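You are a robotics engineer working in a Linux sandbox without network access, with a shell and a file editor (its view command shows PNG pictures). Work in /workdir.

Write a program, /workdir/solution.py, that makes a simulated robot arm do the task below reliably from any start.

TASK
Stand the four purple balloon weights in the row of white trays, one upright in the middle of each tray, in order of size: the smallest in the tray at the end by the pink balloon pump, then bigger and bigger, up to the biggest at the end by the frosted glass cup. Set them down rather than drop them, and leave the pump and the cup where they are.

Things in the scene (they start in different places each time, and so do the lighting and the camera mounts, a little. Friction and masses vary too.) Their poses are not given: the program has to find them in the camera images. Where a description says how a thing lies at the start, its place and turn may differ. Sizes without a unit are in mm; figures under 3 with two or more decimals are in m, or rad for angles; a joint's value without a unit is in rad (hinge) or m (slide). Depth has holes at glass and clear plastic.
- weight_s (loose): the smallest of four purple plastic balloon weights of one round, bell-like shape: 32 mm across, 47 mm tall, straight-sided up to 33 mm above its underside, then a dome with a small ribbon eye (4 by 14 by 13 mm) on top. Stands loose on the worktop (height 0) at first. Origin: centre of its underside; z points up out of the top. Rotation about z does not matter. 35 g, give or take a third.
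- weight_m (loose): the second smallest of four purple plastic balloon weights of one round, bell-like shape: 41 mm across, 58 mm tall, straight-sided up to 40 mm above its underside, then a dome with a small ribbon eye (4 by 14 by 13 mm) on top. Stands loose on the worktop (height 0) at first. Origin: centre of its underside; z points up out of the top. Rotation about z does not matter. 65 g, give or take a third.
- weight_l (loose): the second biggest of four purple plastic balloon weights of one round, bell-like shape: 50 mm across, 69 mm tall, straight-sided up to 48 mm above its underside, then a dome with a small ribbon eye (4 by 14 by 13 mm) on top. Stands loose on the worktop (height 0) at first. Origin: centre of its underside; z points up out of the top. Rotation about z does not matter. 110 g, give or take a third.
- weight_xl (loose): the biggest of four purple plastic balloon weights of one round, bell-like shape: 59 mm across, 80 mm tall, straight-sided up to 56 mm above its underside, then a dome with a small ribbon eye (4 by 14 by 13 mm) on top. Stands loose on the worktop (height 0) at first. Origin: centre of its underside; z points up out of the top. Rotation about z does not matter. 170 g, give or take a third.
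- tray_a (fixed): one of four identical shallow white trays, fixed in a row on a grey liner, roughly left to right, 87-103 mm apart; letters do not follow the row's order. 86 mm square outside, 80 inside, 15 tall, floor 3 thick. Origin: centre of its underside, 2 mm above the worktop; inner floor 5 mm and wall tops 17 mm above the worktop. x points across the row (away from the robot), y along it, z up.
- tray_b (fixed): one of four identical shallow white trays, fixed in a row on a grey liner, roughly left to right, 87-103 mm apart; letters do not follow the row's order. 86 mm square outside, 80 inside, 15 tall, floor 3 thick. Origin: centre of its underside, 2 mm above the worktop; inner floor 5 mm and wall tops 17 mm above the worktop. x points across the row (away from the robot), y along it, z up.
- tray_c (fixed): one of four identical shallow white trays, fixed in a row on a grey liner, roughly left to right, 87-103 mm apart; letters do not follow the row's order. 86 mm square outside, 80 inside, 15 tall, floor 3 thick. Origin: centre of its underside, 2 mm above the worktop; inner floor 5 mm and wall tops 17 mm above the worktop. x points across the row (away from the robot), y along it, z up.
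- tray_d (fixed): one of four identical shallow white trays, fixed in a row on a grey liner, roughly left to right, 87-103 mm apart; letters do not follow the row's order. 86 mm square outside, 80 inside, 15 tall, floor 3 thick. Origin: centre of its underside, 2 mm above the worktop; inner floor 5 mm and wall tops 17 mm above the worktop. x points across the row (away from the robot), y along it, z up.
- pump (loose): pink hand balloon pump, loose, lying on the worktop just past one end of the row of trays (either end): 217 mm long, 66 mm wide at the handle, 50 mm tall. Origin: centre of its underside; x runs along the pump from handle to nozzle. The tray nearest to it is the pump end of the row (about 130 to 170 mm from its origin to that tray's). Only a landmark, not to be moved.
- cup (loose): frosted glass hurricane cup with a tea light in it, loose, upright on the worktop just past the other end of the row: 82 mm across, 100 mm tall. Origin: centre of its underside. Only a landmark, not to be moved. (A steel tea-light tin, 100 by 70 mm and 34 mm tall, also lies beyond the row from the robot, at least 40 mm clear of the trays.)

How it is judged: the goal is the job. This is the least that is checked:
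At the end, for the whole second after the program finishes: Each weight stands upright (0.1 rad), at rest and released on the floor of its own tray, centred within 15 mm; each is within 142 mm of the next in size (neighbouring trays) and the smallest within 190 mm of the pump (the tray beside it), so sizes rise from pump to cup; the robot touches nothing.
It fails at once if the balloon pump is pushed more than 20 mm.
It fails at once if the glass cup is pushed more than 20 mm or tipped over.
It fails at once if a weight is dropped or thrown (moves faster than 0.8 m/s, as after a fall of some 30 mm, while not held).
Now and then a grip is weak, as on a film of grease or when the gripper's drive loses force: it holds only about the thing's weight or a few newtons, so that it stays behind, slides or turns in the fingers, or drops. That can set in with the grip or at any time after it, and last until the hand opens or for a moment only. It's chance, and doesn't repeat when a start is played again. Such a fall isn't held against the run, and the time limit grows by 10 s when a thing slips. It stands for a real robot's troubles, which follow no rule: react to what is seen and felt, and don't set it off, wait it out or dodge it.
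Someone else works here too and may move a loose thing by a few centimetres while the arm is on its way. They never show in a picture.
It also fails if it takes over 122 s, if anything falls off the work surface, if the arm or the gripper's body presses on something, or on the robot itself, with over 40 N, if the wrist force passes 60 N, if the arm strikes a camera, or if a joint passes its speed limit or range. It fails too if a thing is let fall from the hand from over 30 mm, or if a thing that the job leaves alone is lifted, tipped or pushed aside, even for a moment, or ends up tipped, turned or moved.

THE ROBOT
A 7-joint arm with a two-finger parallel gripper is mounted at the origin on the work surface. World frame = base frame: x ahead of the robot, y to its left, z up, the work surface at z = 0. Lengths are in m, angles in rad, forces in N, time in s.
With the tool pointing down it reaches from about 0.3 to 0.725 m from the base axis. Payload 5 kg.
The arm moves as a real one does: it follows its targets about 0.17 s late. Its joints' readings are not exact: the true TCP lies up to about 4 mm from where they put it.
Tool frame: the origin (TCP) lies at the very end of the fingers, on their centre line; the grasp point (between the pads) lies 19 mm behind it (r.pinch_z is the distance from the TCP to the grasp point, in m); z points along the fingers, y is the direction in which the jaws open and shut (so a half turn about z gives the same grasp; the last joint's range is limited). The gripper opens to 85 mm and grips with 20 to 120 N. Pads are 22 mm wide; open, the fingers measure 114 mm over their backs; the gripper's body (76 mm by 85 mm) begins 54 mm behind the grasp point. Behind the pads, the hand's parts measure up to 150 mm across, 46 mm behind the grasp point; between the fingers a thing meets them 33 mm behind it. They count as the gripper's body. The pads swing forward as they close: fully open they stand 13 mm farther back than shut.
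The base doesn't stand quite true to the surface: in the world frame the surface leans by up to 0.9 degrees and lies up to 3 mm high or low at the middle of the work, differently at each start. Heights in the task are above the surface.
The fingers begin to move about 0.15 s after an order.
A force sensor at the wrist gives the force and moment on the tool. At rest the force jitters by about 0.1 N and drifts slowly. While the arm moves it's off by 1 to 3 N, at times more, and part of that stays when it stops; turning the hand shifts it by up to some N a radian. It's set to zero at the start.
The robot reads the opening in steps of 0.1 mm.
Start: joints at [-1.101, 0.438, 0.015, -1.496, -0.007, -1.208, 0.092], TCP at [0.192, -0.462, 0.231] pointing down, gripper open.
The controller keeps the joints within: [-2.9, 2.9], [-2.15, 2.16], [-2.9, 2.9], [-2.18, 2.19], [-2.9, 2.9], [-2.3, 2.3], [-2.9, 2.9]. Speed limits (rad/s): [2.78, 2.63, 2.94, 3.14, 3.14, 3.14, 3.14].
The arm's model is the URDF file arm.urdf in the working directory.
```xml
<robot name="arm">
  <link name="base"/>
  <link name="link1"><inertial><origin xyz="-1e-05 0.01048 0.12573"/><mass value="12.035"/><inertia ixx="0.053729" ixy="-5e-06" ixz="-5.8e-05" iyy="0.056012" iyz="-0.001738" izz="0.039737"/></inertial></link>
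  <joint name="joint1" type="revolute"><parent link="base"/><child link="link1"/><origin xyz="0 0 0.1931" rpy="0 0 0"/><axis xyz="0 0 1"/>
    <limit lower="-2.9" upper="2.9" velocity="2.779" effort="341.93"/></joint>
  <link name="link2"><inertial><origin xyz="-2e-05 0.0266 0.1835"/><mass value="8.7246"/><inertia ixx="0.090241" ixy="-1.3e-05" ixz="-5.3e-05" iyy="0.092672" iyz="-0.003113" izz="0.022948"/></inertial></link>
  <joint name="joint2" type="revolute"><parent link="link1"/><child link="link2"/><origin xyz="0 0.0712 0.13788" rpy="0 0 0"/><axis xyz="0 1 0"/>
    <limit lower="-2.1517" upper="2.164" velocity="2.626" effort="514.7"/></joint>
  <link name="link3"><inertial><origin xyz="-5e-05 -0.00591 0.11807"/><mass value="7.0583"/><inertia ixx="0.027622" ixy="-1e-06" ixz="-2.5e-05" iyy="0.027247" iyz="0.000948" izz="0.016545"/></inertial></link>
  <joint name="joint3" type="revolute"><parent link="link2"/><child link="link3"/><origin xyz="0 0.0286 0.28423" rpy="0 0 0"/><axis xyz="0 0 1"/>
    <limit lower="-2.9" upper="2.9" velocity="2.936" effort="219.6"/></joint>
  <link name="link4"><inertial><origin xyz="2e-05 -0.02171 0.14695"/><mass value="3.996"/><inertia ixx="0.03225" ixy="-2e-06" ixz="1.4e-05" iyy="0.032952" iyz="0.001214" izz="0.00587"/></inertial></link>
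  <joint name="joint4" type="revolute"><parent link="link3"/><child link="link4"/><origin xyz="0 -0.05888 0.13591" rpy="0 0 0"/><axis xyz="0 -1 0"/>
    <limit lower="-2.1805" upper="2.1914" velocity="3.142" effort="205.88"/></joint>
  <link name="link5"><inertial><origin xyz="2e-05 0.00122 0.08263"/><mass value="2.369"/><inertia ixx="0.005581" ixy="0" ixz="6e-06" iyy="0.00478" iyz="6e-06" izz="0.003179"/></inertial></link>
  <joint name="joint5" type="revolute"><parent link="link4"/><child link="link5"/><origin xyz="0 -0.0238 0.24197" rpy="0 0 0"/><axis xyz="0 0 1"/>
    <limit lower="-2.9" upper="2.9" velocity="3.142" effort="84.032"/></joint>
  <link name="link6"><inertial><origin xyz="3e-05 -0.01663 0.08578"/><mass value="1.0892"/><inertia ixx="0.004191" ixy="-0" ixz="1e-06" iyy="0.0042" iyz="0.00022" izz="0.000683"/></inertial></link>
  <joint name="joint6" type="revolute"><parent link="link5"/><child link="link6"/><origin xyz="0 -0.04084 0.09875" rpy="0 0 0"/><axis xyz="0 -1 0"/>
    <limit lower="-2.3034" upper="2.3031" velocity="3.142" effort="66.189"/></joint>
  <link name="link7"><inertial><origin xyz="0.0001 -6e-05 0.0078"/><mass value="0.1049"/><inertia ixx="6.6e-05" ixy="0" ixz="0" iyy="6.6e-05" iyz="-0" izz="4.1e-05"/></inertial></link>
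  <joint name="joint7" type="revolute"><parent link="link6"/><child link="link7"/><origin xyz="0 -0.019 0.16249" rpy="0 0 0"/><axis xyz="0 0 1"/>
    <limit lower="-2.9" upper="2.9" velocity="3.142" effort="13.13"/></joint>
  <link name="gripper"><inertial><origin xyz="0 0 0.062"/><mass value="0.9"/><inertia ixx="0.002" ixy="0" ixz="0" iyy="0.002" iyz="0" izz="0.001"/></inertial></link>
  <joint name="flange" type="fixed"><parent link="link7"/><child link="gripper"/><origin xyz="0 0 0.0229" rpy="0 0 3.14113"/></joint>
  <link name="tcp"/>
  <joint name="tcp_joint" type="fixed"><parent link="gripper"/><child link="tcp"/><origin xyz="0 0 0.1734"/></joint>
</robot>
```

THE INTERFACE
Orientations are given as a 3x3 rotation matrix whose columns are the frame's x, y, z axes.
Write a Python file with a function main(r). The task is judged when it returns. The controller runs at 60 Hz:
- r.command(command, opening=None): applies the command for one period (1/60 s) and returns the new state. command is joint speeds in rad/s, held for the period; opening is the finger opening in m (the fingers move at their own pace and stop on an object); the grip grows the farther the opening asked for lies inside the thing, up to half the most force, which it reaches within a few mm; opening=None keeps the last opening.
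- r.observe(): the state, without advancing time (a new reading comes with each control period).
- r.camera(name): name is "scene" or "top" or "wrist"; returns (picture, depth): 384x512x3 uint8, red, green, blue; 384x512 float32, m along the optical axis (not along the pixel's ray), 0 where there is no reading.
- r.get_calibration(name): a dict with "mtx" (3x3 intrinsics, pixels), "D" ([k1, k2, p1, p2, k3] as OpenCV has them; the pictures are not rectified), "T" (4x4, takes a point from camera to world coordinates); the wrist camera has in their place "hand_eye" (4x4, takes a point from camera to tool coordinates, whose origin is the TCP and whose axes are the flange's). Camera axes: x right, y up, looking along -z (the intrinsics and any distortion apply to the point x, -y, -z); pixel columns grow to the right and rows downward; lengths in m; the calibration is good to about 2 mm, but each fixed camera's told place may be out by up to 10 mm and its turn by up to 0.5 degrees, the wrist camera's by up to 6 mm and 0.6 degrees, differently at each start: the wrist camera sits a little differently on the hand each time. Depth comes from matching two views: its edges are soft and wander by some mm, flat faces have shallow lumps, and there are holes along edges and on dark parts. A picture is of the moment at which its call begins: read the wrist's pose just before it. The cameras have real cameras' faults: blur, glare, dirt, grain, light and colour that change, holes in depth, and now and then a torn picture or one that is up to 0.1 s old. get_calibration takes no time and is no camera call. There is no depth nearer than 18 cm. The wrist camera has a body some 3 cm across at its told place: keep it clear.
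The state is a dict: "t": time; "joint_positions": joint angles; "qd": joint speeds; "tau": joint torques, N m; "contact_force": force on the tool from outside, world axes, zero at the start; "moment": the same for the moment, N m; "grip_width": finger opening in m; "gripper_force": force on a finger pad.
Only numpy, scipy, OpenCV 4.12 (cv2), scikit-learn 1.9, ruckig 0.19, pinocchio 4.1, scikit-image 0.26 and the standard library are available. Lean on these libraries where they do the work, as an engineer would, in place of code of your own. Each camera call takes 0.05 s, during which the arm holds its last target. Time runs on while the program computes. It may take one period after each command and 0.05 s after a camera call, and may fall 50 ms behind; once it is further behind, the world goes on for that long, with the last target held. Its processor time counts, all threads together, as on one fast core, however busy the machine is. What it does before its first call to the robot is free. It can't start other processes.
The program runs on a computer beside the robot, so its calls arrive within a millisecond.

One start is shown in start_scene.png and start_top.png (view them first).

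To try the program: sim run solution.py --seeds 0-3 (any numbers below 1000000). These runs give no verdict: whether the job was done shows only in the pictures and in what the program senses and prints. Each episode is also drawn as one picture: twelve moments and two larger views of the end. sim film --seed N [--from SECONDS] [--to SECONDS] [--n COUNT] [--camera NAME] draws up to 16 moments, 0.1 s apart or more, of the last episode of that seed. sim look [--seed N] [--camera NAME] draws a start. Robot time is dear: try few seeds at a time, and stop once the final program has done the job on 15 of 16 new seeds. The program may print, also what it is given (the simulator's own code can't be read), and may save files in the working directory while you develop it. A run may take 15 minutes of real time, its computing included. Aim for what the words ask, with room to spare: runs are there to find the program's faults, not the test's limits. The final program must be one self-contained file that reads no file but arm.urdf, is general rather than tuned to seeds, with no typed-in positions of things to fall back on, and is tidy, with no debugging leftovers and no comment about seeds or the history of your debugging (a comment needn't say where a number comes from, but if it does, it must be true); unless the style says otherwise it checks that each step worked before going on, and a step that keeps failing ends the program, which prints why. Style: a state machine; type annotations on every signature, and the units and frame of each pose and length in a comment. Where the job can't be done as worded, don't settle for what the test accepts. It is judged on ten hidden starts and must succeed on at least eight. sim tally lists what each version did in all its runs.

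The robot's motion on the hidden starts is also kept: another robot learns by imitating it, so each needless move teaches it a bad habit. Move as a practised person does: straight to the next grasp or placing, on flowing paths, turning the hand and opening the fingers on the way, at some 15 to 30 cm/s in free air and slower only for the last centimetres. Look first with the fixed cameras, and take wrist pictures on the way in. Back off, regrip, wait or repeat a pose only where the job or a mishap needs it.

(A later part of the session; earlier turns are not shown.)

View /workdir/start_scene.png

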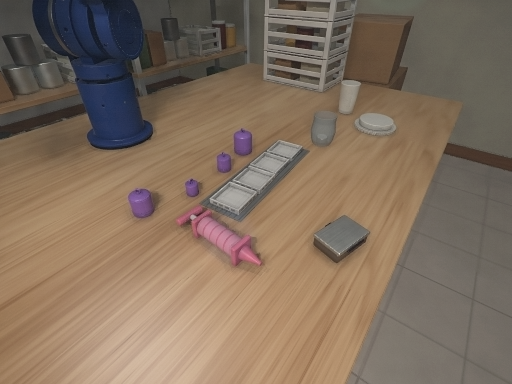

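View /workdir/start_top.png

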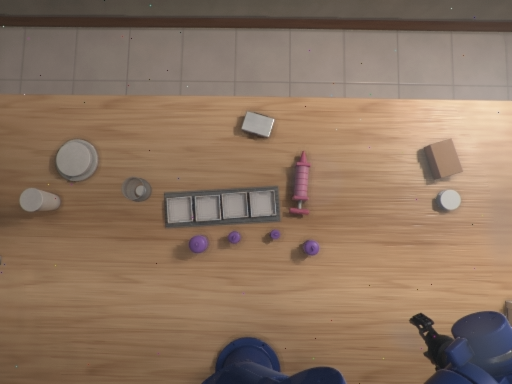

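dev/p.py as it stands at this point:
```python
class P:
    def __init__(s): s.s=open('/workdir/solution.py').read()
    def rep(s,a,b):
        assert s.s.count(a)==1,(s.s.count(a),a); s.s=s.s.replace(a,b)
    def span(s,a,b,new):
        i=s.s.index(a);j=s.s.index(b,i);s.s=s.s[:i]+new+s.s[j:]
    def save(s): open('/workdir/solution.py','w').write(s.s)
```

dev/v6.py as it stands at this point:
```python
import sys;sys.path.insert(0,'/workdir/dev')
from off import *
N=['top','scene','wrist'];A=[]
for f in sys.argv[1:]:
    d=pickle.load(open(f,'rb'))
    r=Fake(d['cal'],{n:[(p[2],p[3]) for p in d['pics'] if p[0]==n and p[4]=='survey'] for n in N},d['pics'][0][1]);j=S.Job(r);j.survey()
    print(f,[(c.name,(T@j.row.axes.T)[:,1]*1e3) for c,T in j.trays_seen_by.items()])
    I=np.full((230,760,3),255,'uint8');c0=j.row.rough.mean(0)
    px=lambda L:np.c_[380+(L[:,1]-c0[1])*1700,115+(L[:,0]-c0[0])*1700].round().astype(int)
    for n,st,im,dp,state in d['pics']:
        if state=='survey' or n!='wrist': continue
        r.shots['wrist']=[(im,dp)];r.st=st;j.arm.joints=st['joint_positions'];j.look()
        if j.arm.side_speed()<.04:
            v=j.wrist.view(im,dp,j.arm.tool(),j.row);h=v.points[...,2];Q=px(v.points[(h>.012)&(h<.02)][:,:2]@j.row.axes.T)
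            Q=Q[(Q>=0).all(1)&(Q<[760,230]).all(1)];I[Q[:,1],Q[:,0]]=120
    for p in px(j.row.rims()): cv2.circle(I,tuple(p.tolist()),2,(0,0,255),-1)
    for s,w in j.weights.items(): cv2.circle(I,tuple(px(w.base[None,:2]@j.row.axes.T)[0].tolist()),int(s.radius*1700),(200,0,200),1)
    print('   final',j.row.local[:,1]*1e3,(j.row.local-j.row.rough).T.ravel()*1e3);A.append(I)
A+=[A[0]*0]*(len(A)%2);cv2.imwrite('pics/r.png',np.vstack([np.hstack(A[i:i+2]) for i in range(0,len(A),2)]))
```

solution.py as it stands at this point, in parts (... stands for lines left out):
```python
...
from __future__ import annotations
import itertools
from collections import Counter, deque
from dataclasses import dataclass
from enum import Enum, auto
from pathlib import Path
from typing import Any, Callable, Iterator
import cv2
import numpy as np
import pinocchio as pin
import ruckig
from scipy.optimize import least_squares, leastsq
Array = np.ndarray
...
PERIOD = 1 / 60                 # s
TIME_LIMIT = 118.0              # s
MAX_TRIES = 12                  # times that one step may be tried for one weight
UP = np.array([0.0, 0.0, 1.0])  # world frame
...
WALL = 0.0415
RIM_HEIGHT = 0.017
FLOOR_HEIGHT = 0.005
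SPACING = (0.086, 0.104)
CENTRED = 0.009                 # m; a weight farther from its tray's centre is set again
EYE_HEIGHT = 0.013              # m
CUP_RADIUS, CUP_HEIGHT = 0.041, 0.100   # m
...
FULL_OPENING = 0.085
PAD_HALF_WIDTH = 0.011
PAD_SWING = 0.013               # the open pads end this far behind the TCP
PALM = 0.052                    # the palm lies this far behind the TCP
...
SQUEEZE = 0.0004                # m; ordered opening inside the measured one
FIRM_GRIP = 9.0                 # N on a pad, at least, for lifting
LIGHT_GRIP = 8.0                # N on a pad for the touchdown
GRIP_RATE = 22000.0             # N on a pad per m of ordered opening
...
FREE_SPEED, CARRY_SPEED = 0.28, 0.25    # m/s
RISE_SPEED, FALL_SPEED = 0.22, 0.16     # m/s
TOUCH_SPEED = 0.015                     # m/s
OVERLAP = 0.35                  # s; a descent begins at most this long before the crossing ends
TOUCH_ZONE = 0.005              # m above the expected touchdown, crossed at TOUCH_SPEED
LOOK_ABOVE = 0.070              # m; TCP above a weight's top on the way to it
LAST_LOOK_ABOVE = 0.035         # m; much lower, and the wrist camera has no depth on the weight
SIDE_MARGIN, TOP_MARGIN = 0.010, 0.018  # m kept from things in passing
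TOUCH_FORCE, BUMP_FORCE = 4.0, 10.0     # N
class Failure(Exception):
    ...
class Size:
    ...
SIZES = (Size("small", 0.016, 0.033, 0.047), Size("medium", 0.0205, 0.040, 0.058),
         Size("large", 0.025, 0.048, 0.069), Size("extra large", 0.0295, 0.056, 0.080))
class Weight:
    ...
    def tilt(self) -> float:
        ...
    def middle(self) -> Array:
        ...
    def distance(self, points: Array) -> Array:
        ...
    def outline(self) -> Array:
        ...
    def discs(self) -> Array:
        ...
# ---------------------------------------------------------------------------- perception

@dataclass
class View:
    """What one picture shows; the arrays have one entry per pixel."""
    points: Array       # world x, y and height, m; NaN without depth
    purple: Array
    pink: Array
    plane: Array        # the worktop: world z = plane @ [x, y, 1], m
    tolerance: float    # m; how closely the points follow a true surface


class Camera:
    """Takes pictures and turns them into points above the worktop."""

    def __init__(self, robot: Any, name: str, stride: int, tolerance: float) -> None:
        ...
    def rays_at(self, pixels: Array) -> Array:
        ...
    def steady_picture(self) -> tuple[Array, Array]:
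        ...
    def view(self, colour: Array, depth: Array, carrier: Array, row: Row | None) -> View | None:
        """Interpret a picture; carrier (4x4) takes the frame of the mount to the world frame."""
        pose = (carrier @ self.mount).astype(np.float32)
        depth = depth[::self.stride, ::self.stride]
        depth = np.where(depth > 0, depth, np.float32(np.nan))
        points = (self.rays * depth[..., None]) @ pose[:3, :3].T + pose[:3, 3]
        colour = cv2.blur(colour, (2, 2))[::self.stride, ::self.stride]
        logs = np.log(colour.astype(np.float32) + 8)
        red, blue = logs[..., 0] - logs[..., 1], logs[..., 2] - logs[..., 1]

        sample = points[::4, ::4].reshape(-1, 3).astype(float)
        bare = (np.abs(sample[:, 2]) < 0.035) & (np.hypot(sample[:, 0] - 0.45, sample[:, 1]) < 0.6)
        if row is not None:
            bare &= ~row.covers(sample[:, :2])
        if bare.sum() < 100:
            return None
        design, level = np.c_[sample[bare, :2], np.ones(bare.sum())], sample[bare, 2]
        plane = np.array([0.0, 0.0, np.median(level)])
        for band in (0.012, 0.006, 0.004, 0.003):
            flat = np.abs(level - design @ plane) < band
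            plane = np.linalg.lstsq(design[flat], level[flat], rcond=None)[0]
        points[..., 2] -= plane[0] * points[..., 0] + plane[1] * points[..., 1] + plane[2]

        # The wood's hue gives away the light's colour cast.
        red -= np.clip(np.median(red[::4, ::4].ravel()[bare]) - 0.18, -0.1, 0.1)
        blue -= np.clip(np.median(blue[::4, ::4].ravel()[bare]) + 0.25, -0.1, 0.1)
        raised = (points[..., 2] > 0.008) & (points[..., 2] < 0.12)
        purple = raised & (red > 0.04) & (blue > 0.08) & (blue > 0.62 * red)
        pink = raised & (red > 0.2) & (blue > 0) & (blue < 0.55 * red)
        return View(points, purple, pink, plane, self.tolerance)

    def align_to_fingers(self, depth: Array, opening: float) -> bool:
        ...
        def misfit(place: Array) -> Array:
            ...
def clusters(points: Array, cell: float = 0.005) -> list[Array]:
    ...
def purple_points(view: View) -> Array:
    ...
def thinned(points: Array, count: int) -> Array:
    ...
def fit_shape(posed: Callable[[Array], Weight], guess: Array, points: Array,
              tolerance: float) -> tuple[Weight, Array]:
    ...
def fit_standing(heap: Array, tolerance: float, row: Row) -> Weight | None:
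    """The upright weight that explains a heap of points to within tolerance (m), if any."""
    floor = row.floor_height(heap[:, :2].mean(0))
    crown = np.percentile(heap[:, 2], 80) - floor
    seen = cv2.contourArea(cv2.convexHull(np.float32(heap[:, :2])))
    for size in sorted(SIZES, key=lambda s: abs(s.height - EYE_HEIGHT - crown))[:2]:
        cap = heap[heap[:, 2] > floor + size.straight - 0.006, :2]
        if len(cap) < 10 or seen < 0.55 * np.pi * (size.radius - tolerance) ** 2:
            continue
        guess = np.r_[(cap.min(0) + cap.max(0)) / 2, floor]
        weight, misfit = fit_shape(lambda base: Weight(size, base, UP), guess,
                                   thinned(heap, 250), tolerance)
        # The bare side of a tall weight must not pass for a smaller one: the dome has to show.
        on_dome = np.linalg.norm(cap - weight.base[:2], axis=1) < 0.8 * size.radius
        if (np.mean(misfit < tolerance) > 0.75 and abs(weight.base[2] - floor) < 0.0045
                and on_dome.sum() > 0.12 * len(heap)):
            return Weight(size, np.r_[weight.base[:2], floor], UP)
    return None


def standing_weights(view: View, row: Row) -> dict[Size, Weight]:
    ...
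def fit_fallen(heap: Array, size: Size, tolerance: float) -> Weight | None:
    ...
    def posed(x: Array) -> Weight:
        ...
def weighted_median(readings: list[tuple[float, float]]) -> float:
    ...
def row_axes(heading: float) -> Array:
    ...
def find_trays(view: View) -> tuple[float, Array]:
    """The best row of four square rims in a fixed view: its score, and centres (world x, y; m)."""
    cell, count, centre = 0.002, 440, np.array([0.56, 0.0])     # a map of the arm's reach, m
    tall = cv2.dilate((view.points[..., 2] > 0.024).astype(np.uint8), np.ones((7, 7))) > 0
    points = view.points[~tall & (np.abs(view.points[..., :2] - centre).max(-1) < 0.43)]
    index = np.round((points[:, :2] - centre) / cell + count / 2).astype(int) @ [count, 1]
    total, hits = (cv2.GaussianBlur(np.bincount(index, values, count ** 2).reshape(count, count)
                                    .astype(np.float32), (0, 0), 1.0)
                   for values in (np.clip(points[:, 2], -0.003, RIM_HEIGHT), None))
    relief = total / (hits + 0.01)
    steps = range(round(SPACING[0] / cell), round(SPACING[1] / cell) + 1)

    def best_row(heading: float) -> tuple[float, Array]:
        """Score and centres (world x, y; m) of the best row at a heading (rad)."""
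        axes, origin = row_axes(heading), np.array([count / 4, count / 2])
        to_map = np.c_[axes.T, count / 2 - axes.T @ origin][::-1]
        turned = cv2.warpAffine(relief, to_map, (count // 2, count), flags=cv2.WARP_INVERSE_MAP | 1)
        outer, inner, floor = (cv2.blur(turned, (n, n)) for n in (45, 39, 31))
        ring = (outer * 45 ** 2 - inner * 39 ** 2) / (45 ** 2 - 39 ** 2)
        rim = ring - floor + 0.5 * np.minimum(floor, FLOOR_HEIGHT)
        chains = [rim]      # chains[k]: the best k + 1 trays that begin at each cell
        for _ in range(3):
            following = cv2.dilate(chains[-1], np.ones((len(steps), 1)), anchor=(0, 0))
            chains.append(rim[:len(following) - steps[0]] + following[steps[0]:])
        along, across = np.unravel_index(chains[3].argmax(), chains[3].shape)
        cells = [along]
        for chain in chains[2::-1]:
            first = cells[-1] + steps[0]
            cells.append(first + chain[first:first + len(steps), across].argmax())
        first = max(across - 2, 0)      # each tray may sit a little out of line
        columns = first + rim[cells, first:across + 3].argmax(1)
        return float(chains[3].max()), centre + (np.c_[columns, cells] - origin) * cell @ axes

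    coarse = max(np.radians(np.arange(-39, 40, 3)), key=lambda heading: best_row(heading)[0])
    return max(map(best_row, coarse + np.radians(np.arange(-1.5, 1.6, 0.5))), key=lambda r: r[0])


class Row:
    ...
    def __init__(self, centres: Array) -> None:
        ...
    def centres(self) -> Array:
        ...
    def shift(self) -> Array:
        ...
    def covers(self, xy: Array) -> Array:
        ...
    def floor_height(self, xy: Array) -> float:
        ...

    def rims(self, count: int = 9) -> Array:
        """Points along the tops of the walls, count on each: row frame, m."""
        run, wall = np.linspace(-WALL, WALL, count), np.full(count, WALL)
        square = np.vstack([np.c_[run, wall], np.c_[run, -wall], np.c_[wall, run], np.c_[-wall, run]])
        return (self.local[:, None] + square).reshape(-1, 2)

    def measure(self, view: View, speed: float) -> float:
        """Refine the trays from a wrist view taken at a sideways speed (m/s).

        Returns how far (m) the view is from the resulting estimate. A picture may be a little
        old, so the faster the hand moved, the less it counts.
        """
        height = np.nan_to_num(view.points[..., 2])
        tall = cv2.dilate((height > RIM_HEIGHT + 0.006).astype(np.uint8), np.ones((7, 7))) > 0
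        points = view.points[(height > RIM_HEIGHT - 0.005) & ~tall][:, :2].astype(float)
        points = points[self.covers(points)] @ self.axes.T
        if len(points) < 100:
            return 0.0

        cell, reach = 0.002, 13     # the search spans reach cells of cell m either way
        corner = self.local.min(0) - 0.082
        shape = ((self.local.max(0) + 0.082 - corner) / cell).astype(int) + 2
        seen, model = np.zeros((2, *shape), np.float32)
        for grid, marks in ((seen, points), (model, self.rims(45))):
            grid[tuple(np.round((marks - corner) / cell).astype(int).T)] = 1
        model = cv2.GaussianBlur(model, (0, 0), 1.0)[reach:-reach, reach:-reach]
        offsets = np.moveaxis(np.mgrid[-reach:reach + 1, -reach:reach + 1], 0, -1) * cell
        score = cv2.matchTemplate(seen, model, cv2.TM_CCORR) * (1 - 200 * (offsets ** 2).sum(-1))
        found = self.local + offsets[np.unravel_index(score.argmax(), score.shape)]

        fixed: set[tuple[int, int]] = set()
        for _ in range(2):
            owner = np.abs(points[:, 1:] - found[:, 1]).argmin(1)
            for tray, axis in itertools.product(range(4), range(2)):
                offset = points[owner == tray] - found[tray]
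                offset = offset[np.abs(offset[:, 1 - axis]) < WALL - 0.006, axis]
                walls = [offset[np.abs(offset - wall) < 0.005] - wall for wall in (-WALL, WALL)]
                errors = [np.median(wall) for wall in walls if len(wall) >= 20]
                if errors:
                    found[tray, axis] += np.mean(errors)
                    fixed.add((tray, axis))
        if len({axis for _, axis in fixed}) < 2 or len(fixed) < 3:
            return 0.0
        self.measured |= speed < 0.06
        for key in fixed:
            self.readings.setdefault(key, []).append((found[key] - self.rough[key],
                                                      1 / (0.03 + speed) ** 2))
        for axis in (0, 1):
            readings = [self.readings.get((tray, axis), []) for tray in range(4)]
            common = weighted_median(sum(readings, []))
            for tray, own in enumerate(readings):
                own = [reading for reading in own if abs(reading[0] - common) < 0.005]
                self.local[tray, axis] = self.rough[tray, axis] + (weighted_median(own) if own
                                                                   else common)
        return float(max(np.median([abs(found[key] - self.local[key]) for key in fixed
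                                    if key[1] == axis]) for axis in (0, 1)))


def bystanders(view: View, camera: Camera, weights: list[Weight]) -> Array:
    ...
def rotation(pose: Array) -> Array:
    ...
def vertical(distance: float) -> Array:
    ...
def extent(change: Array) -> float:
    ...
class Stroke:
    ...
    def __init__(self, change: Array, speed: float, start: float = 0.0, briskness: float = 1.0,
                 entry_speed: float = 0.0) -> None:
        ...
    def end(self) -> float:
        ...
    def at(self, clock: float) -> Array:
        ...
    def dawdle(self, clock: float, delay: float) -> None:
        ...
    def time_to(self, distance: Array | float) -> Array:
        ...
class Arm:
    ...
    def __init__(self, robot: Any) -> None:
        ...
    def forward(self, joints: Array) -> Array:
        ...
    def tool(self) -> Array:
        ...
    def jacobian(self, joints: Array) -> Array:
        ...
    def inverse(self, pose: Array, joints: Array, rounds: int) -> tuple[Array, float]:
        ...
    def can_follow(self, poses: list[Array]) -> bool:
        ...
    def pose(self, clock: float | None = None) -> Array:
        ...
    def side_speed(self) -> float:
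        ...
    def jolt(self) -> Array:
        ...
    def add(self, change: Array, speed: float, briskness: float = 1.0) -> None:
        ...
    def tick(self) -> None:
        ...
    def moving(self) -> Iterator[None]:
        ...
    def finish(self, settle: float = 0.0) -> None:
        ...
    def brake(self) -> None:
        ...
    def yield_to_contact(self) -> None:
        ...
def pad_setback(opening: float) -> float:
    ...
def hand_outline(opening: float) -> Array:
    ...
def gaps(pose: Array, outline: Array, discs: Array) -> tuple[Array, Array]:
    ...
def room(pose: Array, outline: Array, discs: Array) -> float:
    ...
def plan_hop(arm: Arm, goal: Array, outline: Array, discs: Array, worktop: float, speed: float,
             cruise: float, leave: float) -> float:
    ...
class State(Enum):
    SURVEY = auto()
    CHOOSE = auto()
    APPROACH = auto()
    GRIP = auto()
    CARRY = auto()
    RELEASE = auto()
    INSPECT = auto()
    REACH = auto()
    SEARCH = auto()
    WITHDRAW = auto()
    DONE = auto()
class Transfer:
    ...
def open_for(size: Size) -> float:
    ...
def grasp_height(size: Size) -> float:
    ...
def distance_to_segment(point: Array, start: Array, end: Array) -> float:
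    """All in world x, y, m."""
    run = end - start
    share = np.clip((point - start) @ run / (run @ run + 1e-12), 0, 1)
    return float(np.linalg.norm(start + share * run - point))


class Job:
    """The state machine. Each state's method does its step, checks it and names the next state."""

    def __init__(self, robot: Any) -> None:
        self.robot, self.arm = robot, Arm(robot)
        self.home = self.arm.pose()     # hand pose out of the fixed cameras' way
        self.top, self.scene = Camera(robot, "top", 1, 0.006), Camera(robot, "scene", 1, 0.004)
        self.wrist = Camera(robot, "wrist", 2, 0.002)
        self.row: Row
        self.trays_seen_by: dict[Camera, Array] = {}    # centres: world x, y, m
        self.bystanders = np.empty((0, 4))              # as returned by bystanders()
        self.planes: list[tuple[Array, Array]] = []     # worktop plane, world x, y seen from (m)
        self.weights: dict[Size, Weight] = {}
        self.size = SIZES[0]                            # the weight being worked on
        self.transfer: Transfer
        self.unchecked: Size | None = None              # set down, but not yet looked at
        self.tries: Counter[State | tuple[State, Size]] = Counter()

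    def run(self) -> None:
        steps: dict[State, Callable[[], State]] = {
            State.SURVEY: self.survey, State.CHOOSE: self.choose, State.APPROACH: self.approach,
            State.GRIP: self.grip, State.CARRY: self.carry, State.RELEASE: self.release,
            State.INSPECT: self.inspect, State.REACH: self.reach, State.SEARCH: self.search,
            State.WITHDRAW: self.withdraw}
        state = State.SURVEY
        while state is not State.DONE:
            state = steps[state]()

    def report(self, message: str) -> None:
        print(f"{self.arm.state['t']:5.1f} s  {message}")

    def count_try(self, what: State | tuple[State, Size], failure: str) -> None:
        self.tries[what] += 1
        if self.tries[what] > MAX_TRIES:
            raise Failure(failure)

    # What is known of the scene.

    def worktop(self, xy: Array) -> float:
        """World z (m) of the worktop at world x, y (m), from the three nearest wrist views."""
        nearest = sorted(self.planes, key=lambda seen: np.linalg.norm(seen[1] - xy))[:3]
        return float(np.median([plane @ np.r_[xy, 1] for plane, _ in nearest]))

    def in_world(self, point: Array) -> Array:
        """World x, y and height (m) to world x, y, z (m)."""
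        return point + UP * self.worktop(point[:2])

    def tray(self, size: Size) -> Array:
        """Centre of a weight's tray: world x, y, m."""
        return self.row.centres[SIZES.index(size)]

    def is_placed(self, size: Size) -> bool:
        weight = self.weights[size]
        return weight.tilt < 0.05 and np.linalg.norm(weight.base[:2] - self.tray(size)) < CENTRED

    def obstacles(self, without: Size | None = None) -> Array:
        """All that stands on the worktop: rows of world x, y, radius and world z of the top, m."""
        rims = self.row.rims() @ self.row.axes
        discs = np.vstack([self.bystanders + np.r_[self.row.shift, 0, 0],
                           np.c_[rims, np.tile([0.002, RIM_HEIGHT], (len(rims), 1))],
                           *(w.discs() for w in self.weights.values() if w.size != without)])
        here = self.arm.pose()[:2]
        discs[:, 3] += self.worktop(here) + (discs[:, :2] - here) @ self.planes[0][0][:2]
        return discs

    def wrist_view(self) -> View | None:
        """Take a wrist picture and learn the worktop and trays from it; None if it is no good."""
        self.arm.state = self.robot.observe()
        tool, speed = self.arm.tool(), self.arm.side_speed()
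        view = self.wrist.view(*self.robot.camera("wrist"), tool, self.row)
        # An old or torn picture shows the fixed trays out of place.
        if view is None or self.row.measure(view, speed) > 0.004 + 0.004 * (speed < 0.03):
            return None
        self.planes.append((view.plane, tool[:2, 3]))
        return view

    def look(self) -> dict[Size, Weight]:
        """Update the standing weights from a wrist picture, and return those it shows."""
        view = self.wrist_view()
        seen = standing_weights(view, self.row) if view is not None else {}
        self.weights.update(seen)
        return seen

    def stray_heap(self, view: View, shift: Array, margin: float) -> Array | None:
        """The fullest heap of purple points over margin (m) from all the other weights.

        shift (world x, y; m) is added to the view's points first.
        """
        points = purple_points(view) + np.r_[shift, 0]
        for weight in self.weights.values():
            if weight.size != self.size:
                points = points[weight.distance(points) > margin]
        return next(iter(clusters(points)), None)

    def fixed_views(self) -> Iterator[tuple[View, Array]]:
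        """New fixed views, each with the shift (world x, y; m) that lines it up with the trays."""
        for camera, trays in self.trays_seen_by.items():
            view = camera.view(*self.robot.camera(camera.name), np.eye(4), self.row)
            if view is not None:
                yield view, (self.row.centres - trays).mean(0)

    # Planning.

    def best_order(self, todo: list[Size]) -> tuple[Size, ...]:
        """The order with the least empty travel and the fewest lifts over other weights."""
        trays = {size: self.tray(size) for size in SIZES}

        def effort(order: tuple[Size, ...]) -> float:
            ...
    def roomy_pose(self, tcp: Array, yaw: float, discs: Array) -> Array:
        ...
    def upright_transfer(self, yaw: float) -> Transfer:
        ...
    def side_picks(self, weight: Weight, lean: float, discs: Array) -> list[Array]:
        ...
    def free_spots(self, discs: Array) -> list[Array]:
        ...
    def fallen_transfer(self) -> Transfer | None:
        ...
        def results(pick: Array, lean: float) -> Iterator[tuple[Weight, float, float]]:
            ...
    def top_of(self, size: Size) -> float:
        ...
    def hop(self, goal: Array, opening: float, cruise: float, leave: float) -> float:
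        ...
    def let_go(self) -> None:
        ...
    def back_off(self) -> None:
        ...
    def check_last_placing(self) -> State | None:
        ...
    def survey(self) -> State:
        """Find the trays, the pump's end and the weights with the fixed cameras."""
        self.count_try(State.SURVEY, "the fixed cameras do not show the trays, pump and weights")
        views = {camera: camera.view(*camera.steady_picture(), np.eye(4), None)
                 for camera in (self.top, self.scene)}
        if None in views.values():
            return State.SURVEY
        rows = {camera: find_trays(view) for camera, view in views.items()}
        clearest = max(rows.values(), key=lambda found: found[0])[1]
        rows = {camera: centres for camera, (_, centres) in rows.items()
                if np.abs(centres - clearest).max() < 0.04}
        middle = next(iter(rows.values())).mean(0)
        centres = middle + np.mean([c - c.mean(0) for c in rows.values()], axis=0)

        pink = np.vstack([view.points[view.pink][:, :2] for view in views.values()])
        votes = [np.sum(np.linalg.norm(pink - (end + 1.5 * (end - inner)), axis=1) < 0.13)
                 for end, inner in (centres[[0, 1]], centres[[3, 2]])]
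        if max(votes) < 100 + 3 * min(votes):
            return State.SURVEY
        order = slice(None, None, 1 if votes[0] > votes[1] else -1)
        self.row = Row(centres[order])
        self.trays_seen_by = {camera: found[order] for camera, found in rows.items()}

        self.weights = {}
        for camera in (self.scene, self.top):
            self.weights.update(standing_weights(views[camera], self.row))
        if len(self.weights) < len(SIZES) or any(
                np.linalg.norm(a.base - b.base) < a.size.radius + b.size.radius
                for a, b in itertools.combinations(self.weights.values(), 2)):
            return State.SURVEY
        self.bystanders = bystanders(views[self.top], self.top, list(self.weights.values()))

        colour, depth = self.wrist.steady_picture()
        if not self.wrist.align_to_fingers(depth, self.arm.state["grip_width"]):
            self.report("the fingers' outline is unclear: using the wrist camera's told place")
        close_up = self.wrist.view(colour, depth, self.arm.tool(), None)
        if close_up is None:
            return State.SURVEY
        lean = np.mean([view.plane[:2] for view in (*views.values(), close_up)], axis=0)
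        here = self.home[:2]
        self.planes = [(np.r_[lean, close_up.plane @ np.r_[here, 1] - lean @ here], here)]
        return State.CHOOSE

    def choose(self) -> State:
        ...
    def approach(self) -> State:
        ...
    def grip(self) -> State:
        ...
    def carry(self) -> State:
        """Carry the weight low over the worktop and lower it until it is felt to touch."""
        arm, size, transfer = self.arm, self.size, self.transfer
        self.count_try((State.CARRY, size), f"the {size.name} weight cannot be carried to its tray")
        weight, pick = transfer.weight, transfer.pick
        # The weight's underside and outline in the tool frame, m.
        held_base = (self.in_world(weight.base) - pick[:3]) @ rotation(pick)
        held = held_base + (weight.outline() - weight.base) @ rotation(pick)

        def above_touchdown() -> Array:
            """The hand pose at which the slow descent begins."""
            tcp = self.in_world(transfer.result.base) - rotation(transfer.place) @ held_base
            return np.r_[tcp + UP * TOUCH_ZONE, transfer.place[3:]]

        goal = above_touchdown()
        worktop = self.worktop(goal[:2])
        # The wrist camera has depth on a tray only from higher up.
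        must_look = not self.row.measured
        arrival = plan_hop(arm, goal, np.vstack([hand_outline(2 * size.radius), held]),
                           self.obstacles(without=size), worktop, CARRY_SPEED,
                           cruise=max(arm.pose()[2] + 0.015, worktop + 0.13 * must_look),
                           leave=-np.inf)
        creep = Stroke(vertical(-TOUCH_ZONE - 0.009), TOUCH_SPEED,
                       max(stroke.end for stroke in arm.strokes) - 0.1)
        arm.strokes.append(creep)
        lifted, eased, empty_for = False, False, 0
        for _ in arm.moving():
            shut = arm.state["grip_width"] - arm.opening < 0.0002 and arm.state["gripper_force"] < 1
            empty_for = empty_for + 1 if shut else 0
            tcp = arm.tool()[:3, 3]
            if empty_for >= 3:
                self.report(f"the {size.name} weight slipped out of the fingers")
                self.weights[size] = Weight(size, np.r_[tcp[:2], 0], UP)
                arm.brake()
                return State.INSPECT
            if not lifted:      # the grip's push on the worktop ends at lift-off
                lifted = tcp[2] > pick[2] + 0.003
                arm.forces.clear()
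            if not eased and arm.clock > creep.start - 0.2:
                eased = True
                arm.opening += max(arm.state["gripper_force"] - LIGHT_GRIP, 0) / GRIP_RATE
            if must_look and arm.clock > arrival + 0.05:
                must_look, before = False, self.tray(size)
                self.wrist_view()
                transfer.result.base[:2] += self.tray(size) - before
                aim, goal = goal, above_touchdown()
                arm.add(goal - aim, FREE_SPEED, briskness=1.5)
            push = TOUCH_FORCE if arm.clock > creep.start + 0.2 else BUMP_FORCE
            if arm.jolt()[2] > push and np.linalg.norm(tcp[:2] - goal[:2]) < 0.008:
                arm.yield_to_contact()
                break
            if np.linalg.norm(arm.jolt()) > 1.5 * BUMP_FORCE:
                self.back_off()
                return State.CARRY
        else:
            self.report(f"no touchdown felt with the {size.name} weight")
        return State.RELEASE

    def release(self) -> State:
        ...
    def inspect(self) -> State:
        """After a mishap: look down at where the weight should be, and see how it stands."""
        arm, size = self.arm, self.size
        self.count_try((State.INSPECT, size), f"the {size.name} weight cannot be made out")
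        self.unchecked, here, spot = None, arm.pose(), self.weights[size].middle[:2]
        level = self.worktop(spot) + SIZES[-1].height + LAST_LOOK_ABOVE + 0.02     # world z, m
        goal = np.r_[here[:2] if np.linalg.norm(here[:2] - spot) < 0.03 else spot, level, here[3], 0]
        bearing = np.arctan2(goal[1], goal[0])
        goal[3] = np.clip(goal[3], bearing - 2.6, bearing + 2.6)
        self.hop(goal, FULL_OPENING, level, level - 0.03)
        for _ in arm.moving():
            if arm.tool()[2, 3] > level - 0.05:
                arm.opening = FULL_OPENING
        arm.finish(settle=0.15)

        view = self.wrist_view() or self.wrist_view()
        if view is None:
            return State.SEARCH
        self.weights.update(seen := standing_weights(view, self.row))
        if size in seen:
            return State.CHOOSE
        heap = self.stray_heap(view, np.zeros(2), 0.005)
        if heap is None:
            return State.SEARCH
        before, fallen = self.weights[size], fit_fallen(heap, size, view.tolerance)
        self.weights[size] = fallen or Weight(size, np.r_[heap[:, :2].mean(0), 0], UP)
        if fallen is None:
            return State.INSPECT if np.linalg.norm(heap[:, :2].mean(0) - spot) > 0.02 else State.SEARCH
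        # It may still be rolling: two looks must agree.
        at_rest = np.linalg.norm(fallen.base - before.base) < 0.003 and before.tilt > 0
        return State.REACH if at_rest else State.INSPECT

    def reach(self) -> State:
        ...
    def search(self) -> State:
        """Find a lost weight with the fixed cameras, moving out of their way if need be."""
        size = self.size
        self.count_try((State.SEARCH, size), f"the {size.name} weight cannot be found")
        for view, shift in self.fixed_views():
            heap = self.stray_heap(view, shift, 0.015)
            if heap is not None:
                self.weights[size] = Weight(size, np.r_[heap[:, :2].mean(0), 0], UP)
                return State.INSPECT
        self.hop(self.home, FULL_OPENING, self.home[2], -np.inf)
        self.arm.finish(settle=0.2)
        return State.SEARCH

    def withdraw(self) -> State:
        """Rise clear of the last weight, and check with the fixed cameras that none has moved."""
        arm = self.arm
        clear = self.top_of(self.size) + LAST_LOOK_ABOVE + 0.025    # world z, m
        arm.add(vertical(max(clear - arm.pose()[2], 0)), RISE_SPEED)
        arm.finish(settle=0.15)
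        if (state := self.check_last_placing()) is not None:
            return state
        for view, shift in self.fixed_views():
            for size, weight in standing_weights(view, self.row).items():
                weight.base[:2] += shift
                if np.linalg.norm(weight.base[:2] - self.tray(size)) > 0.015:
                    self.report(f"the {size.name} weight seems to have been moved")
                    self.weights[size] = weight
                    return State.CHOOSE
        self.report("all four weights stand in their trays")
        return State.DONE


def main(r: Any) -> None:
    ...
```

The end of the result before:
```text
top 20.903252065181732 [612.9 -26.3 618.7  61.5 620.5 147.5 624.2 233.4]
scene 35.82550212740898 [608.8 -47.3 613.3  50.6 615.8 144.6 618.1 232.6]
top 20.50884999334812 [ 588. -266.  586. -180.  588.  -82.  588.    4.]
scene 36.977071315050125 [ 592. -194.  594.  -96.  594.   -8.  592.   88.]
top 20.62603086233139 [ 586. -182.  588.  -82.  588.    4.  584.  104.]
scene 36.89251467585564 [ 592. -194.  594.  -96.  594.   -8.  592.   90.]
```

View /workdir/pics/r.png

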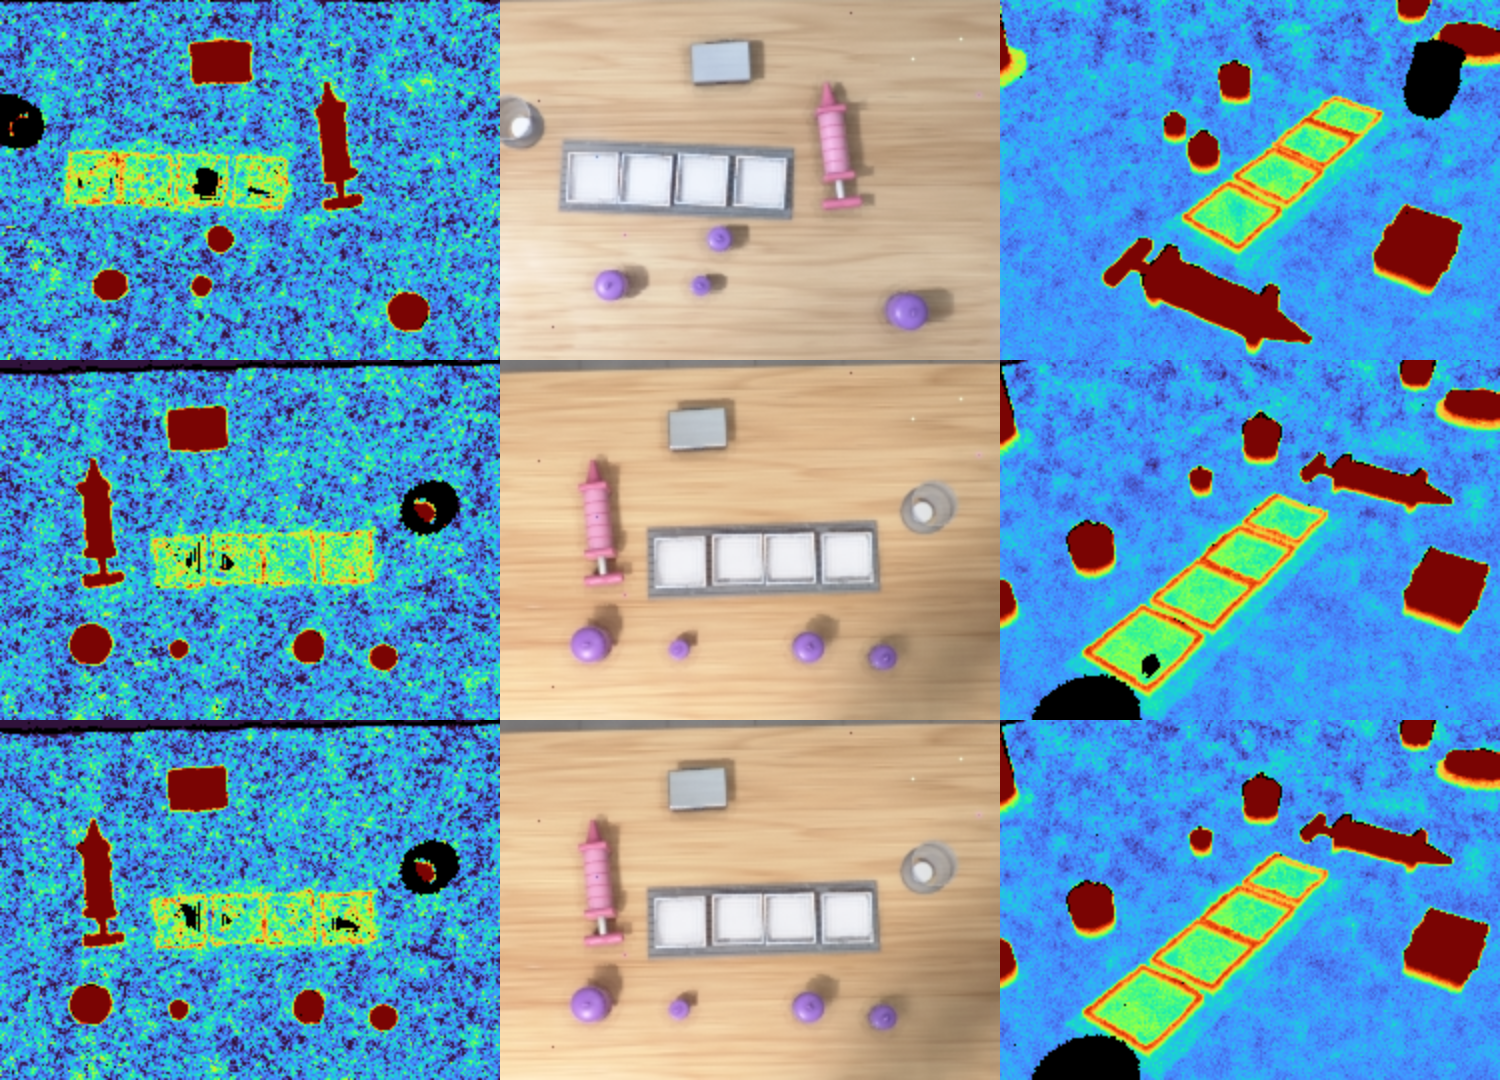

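```bash
cd /workdir; cat > dev/patch5.py <<'E'
from p import P
p=P();rep=p.rep
rep("    pink: Array\n","    pink: Array\n    grey: Array\n")
rep("        return View(points, purple, pink, plane","        grey = (red < 0.1) & (blue > -0.12)\n        return View(points, purple, pink, grey, plane")
p.span("    points = view.points[~tall & (np.abs(view.points[..., :2] - centre)","    steps = range(",'''    low = ~tall & (np.abs(view.points[..., :2] - centre).max(-1) < 0.43)
    points = view.points[low]
    index = np.round((points[:, :2] - centre) / cell + count / 2).astype(int) @ [count, 1]
    *totals, hits = (cv2.GaussianBlur(np.bincount(index, values, count ** 2).reshape(count, count)
                                      .astype(np.float32), (0, 0), 1.0)
                     for values in (np.clip(points[:, 2], -0.003, RIM_HEIGHT), view.grey[low], None))
    layers = np.dstack(totals) / (hits[..., None] + 0.01)       # height (m) and greyness
''')
p.span("        turned = cv2.warpAffine","        chains = [rim]",'''        relief, grey = cv2.split(cv2.warpAffine(layers, to_map, (count // 2, count),
                                                flags=cv2.WARP_INVERSE_MAP | cv2.INTER_LINEAR))
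        outer, inner, floor = (cv2.blur(relief, (n, n)) for n in (45, 39, 31))
        ring = (outer * 45 ** 2 - inner * 39 ** 2) / (45 ** 2 - 39 ** 2)
        rim = ring - floor + 0.5 * np.minimum(floor, FLOOR_HEIGHT) + 0.004 * cv2.blur(grey, (31, 31))
''')
p.span("        cell, reach = 0.002, 13","        fixed: set[",'''        found = self.match(points)
''')
rep('''        fixed: set[tuple[int, int]] = set()
''','''        fixed: dict[tuple[int, int], int] = {}      # for each tray and axis, the walls seen
''')
rep("fixed.add((tray, axis))","fixed[tray, axis] = len(errors)")
rep('''        for key in fixed:
            self.readings.setdefault(key, []).append((found[key] - self.rough[key],
                                                      1 / (0.03 + speed) ** 2))
''','''        for key, walls_seen in fixed.items():
            trust = (walls_seen / (0.03 + speed)) ** 2
            self.readings.setdefault(key, []).append((found[key] - self.rough[key], trust))
''')
p.span("            common = weighted_median(sum","        return float(max(np.median",'''            # A tray seen only in haste, or not at all, keeps its place relative to the others.
            common = (weighted_median(sum(readings, [])), 1 / 0.1 ** 2)
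            for tray, own in enumerate(readings):
                self.local[tray, axis] = self.rough[tray, axis] + weighted_median([*own, common])
''')
rep('''    def measure(self, view: View, speed''','''    def match(self, points: Array) -> Array:
        """The centres, to 2 mm, at which the rims best cover these points; all row frame, m."""
        cell, reach, half = 0.002, 14, 21       # m; cells searched either way; cells to a wall
        corner = self.local.min(0) - 0.082
        seen = np.zeros(((self.local.max(0) + 0.082 - corner) / cell).astype(int) + 2, np.float32)
        seen[tuple(np.round((points - corner) / cell).astype(int).T)] = 1
        seen = cv2.blur(cv2.dilate(seen, np.ones((3, 3))), (3, 3))
        ring = np.pad(np.zeros((2 * half - 1,) * 2, np.float32), 1, constant_values=1 / (8 * half))
        cover = cv2.filter2D(seen, -1, ring, borderType=cv2.BORDER_CONSTANT)
        cells = np.round((self.local - corner) / cell).astype(int)
        covers = [cover[i - reach:i + reach + 1, j - reach:j + reach + 1].ravel() for i, j in cells]
        offsets = np.mgrid[-reach:reach + 1, -reach:reach + 1].reshape(2, -1).T * cell
        common = (sum(covers) * (1 - 200 * (offsets ** 2).sum(1))).argmax()
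        # A tray that shows all four walls speaks for itself; the others follow the row.
        return self.local + offsets[[own.argmax() if own.max() > 0.8 else common for own in covers]]

    def measure(self, view: View, speed''')
rep("        self.trays_seen_by: dict[Camera, Array] = {}    # centres: world x, y, m\n","")
p.span("    def stray_heap","    # Planning.",'''    def stray_heap(self, view: View, margin: float) -> Array | None:
        """The fullest heap of purple points over margin (m) from all the other weights."""
        points = purple_points(view)
        for weight in self.weights.values():
            if weight.size != self.size:
                points = points[weight.distance(points) > margin]
        return next(iter(clusters(points)), None)

    def fixed_views(self) -> Iterator[View]:
        """New views from the fixed cameras, lined up with the trays as the wrist measured them."""
        shift = np.eye(4)
        shift[:2, 3] = self.row.shift
        for camera in (self.scene, self.top):
            view = camera.view(*self.robot.camera(camera.name), shift, self.row)
            if view is not None:
                yield view

''')
p.span("        rows = {camera: find_trays","        pink = np.vstack",'''        rows = {camera: find_trays(view) for camera, view in views.items()}
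        # The clearer view gives the trays' spacing; both cameras then meet halfway.
        centres = max(rows.values(), key=lambda found: found[0])[1]
        errors = {camera: np.median(found - centres, axis=0) for camera, (_, found) in rows.items()}
        if np.abs(list(errors.values())).max() < 0.04:
            halfway = np.mean(list(errors.values()), axis=0)
            centres = centres + halfway
            for camera, error in errors.items():
                camera.mount[:2, 3] += halfway - error
                views[camera].points[..., :2] += halfway - error

''')
p.span("        order = slice(None","        self.weights = {}\n",'''        self.row = Row(centres if votes[0] > votes[1] else centres[::-1])

''')
rep("for camera in (self.scene, self.top):\n            self.weights.update","for camera in (self.top, self.scene):\n            self.weights.update")
rep("self.stray_heap(view, np.zeros(2), 0.005)","self.stray_heap(view, 0.005)")
rep('''        for view, shift in self.fixed_views():
            heap = self.stray_heap(view, shift, 0.015)''','''        for view in self.fixed_views():
            heap = self.stray_heap(view, 0.015)''')
rep('''        for view, shift in self.fixed_views():
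            for size, weight in standing_weights(view, self.row).items():
                weight.base[:2] += shift
''','''        for view in self.fixed_views():
            for size, weight in standing_weights(view, self.row).items():
''')
rep("if (np.mean(misfit < tolerance) > 0.75 and abs","if (np.mean(misfit < tolerance) > 0.85 and abs")
rep('''            if not eased and arm.clock > creep.start - 0.2:
                eased = True
''','''            if easings and arm.clock > easings[0]:
                easings.pop(0)
''')
rep("        lifted, eased, empty_for = False, False, 0\n","        easings = [creep.start - 0.35, creep.start - 0.08]      # s on the arm's clock\n        lifted, empty_for = False, 0\n")
p.save()
E
python3 dev/patch5.py; sed -i 's/    print(f,\[(c.name.*$/    print(f,[(c.name,round(x[0]*1e3),(x[1]@j.row.axes.T)[:,1]*1e3) for c in (j.top,j.scene) for x in [S.find_trays(c.view(*c.steady_picture(),np.eye(4),None))]])/' dev/v6.py; python3 dev/v6.py data/run_* | sed 's/array//g'
```

View /workdir/pics/r.png

```text
data/run_5551055.pkl [('top', 39, ([-62.,  34., 124., 218.])), ('scene', 53, ([-62.6,  31.4, 125.4, 219.4]))]
   final [-65.3  28.7 123.1 216.2] [10.3 10.8  9.8  8.7 -2.6 -2.5 -2.1 -3. ]
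data/run_5553902.pkl [('top', 38, ([ 11.4, 105.4, 201.4, 297.4])), ('scene', 50, ([ 11.4, 105.4, 201.4, 297.4]))]
   final [  6.7 100.  195.2 290.6] [ 2.7  3.6  1.4  2.4 -3.6 -6.3 -7.1 -7.7]
data/run_5856966.pkl [('top', 37, ([-323., -225., -139.,  -41.])), ('scene', 49, ([-323., -229., -139.,  -41.]))]
   final [ -42.7 -139.7 -231.8 -327.1] [ 5.6  4.2  4.9  3.2 -1.8 -0.8 -3.  -4.2]
data/run_6414197.pkl [('top', 36, ([-188.,  -88.,   -2.,   98.])), ('scene', 53, ([-188.,  -90.,   -2.,   96.]))]
   final [  88.5   -9.4  -97.6 -195.4] [ 5.2  5.6  4.6  6.  -6.  -7.9 -8.1 -7.9]
data/run_75891175.pkl [('top', 35, ([ -7.9,  78.1, 164.1, 250.1])), ('scene', 51, ([-25. ,  75. , 169. , 257.1]))]
   final [-30.   67.8 162.6 252.5] [ 3.8  3.5  2.5  5.2 -6.5 -6.7 -6.  -4. ]
data/run_76896023.pkl [('top', 39, ([-23.7,  78.3, 164.3, 264.3])), ('scene', 47, ([-23.7,  78.3, 164.3, 264.3]))]
   final [262.3 163.7  75.8 -25.3] [ 7.8  5.5  7.4  5.8 -3.  -1.6 -1.6 -2.6]
data/run_9840379139.pkl [('top', 37, ([-13.8,  76.2, 180.2, 276.3])), ('scene', 51, ([-13.8,  76.2, 180.2, 274.3]))]
   final [-14.2  76.3 178.8 274.1] [ 3.   1.3  0.7  0.8 -1.1 -0.6 -2.1 -0.9]
data/run_9840524088.pkl [('top', 35, ([-188.,  -90.,   -2.,   96.])), ('scene', 53, ([-188.,  -88.,   -2.,   96.]))]
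   final [  88.4  -10.5  -98.6 -195.9] [ 5.4  6.5  5.6  7.5 -8.1 -9.  -9.1 -8.4]
data/run_9840889048.pkl [('top', 37, ([  8.1, 100.1, 198.1, 294.1])), ('scene', 50, ([  8.1, 104.1, 198.1, 294.1]))]
   final [  4.4  98.7 193.  288.2] [ 1.6  0.8 -0.5  1.6 -3.7 -5.4 -5.1 -6. ]
```

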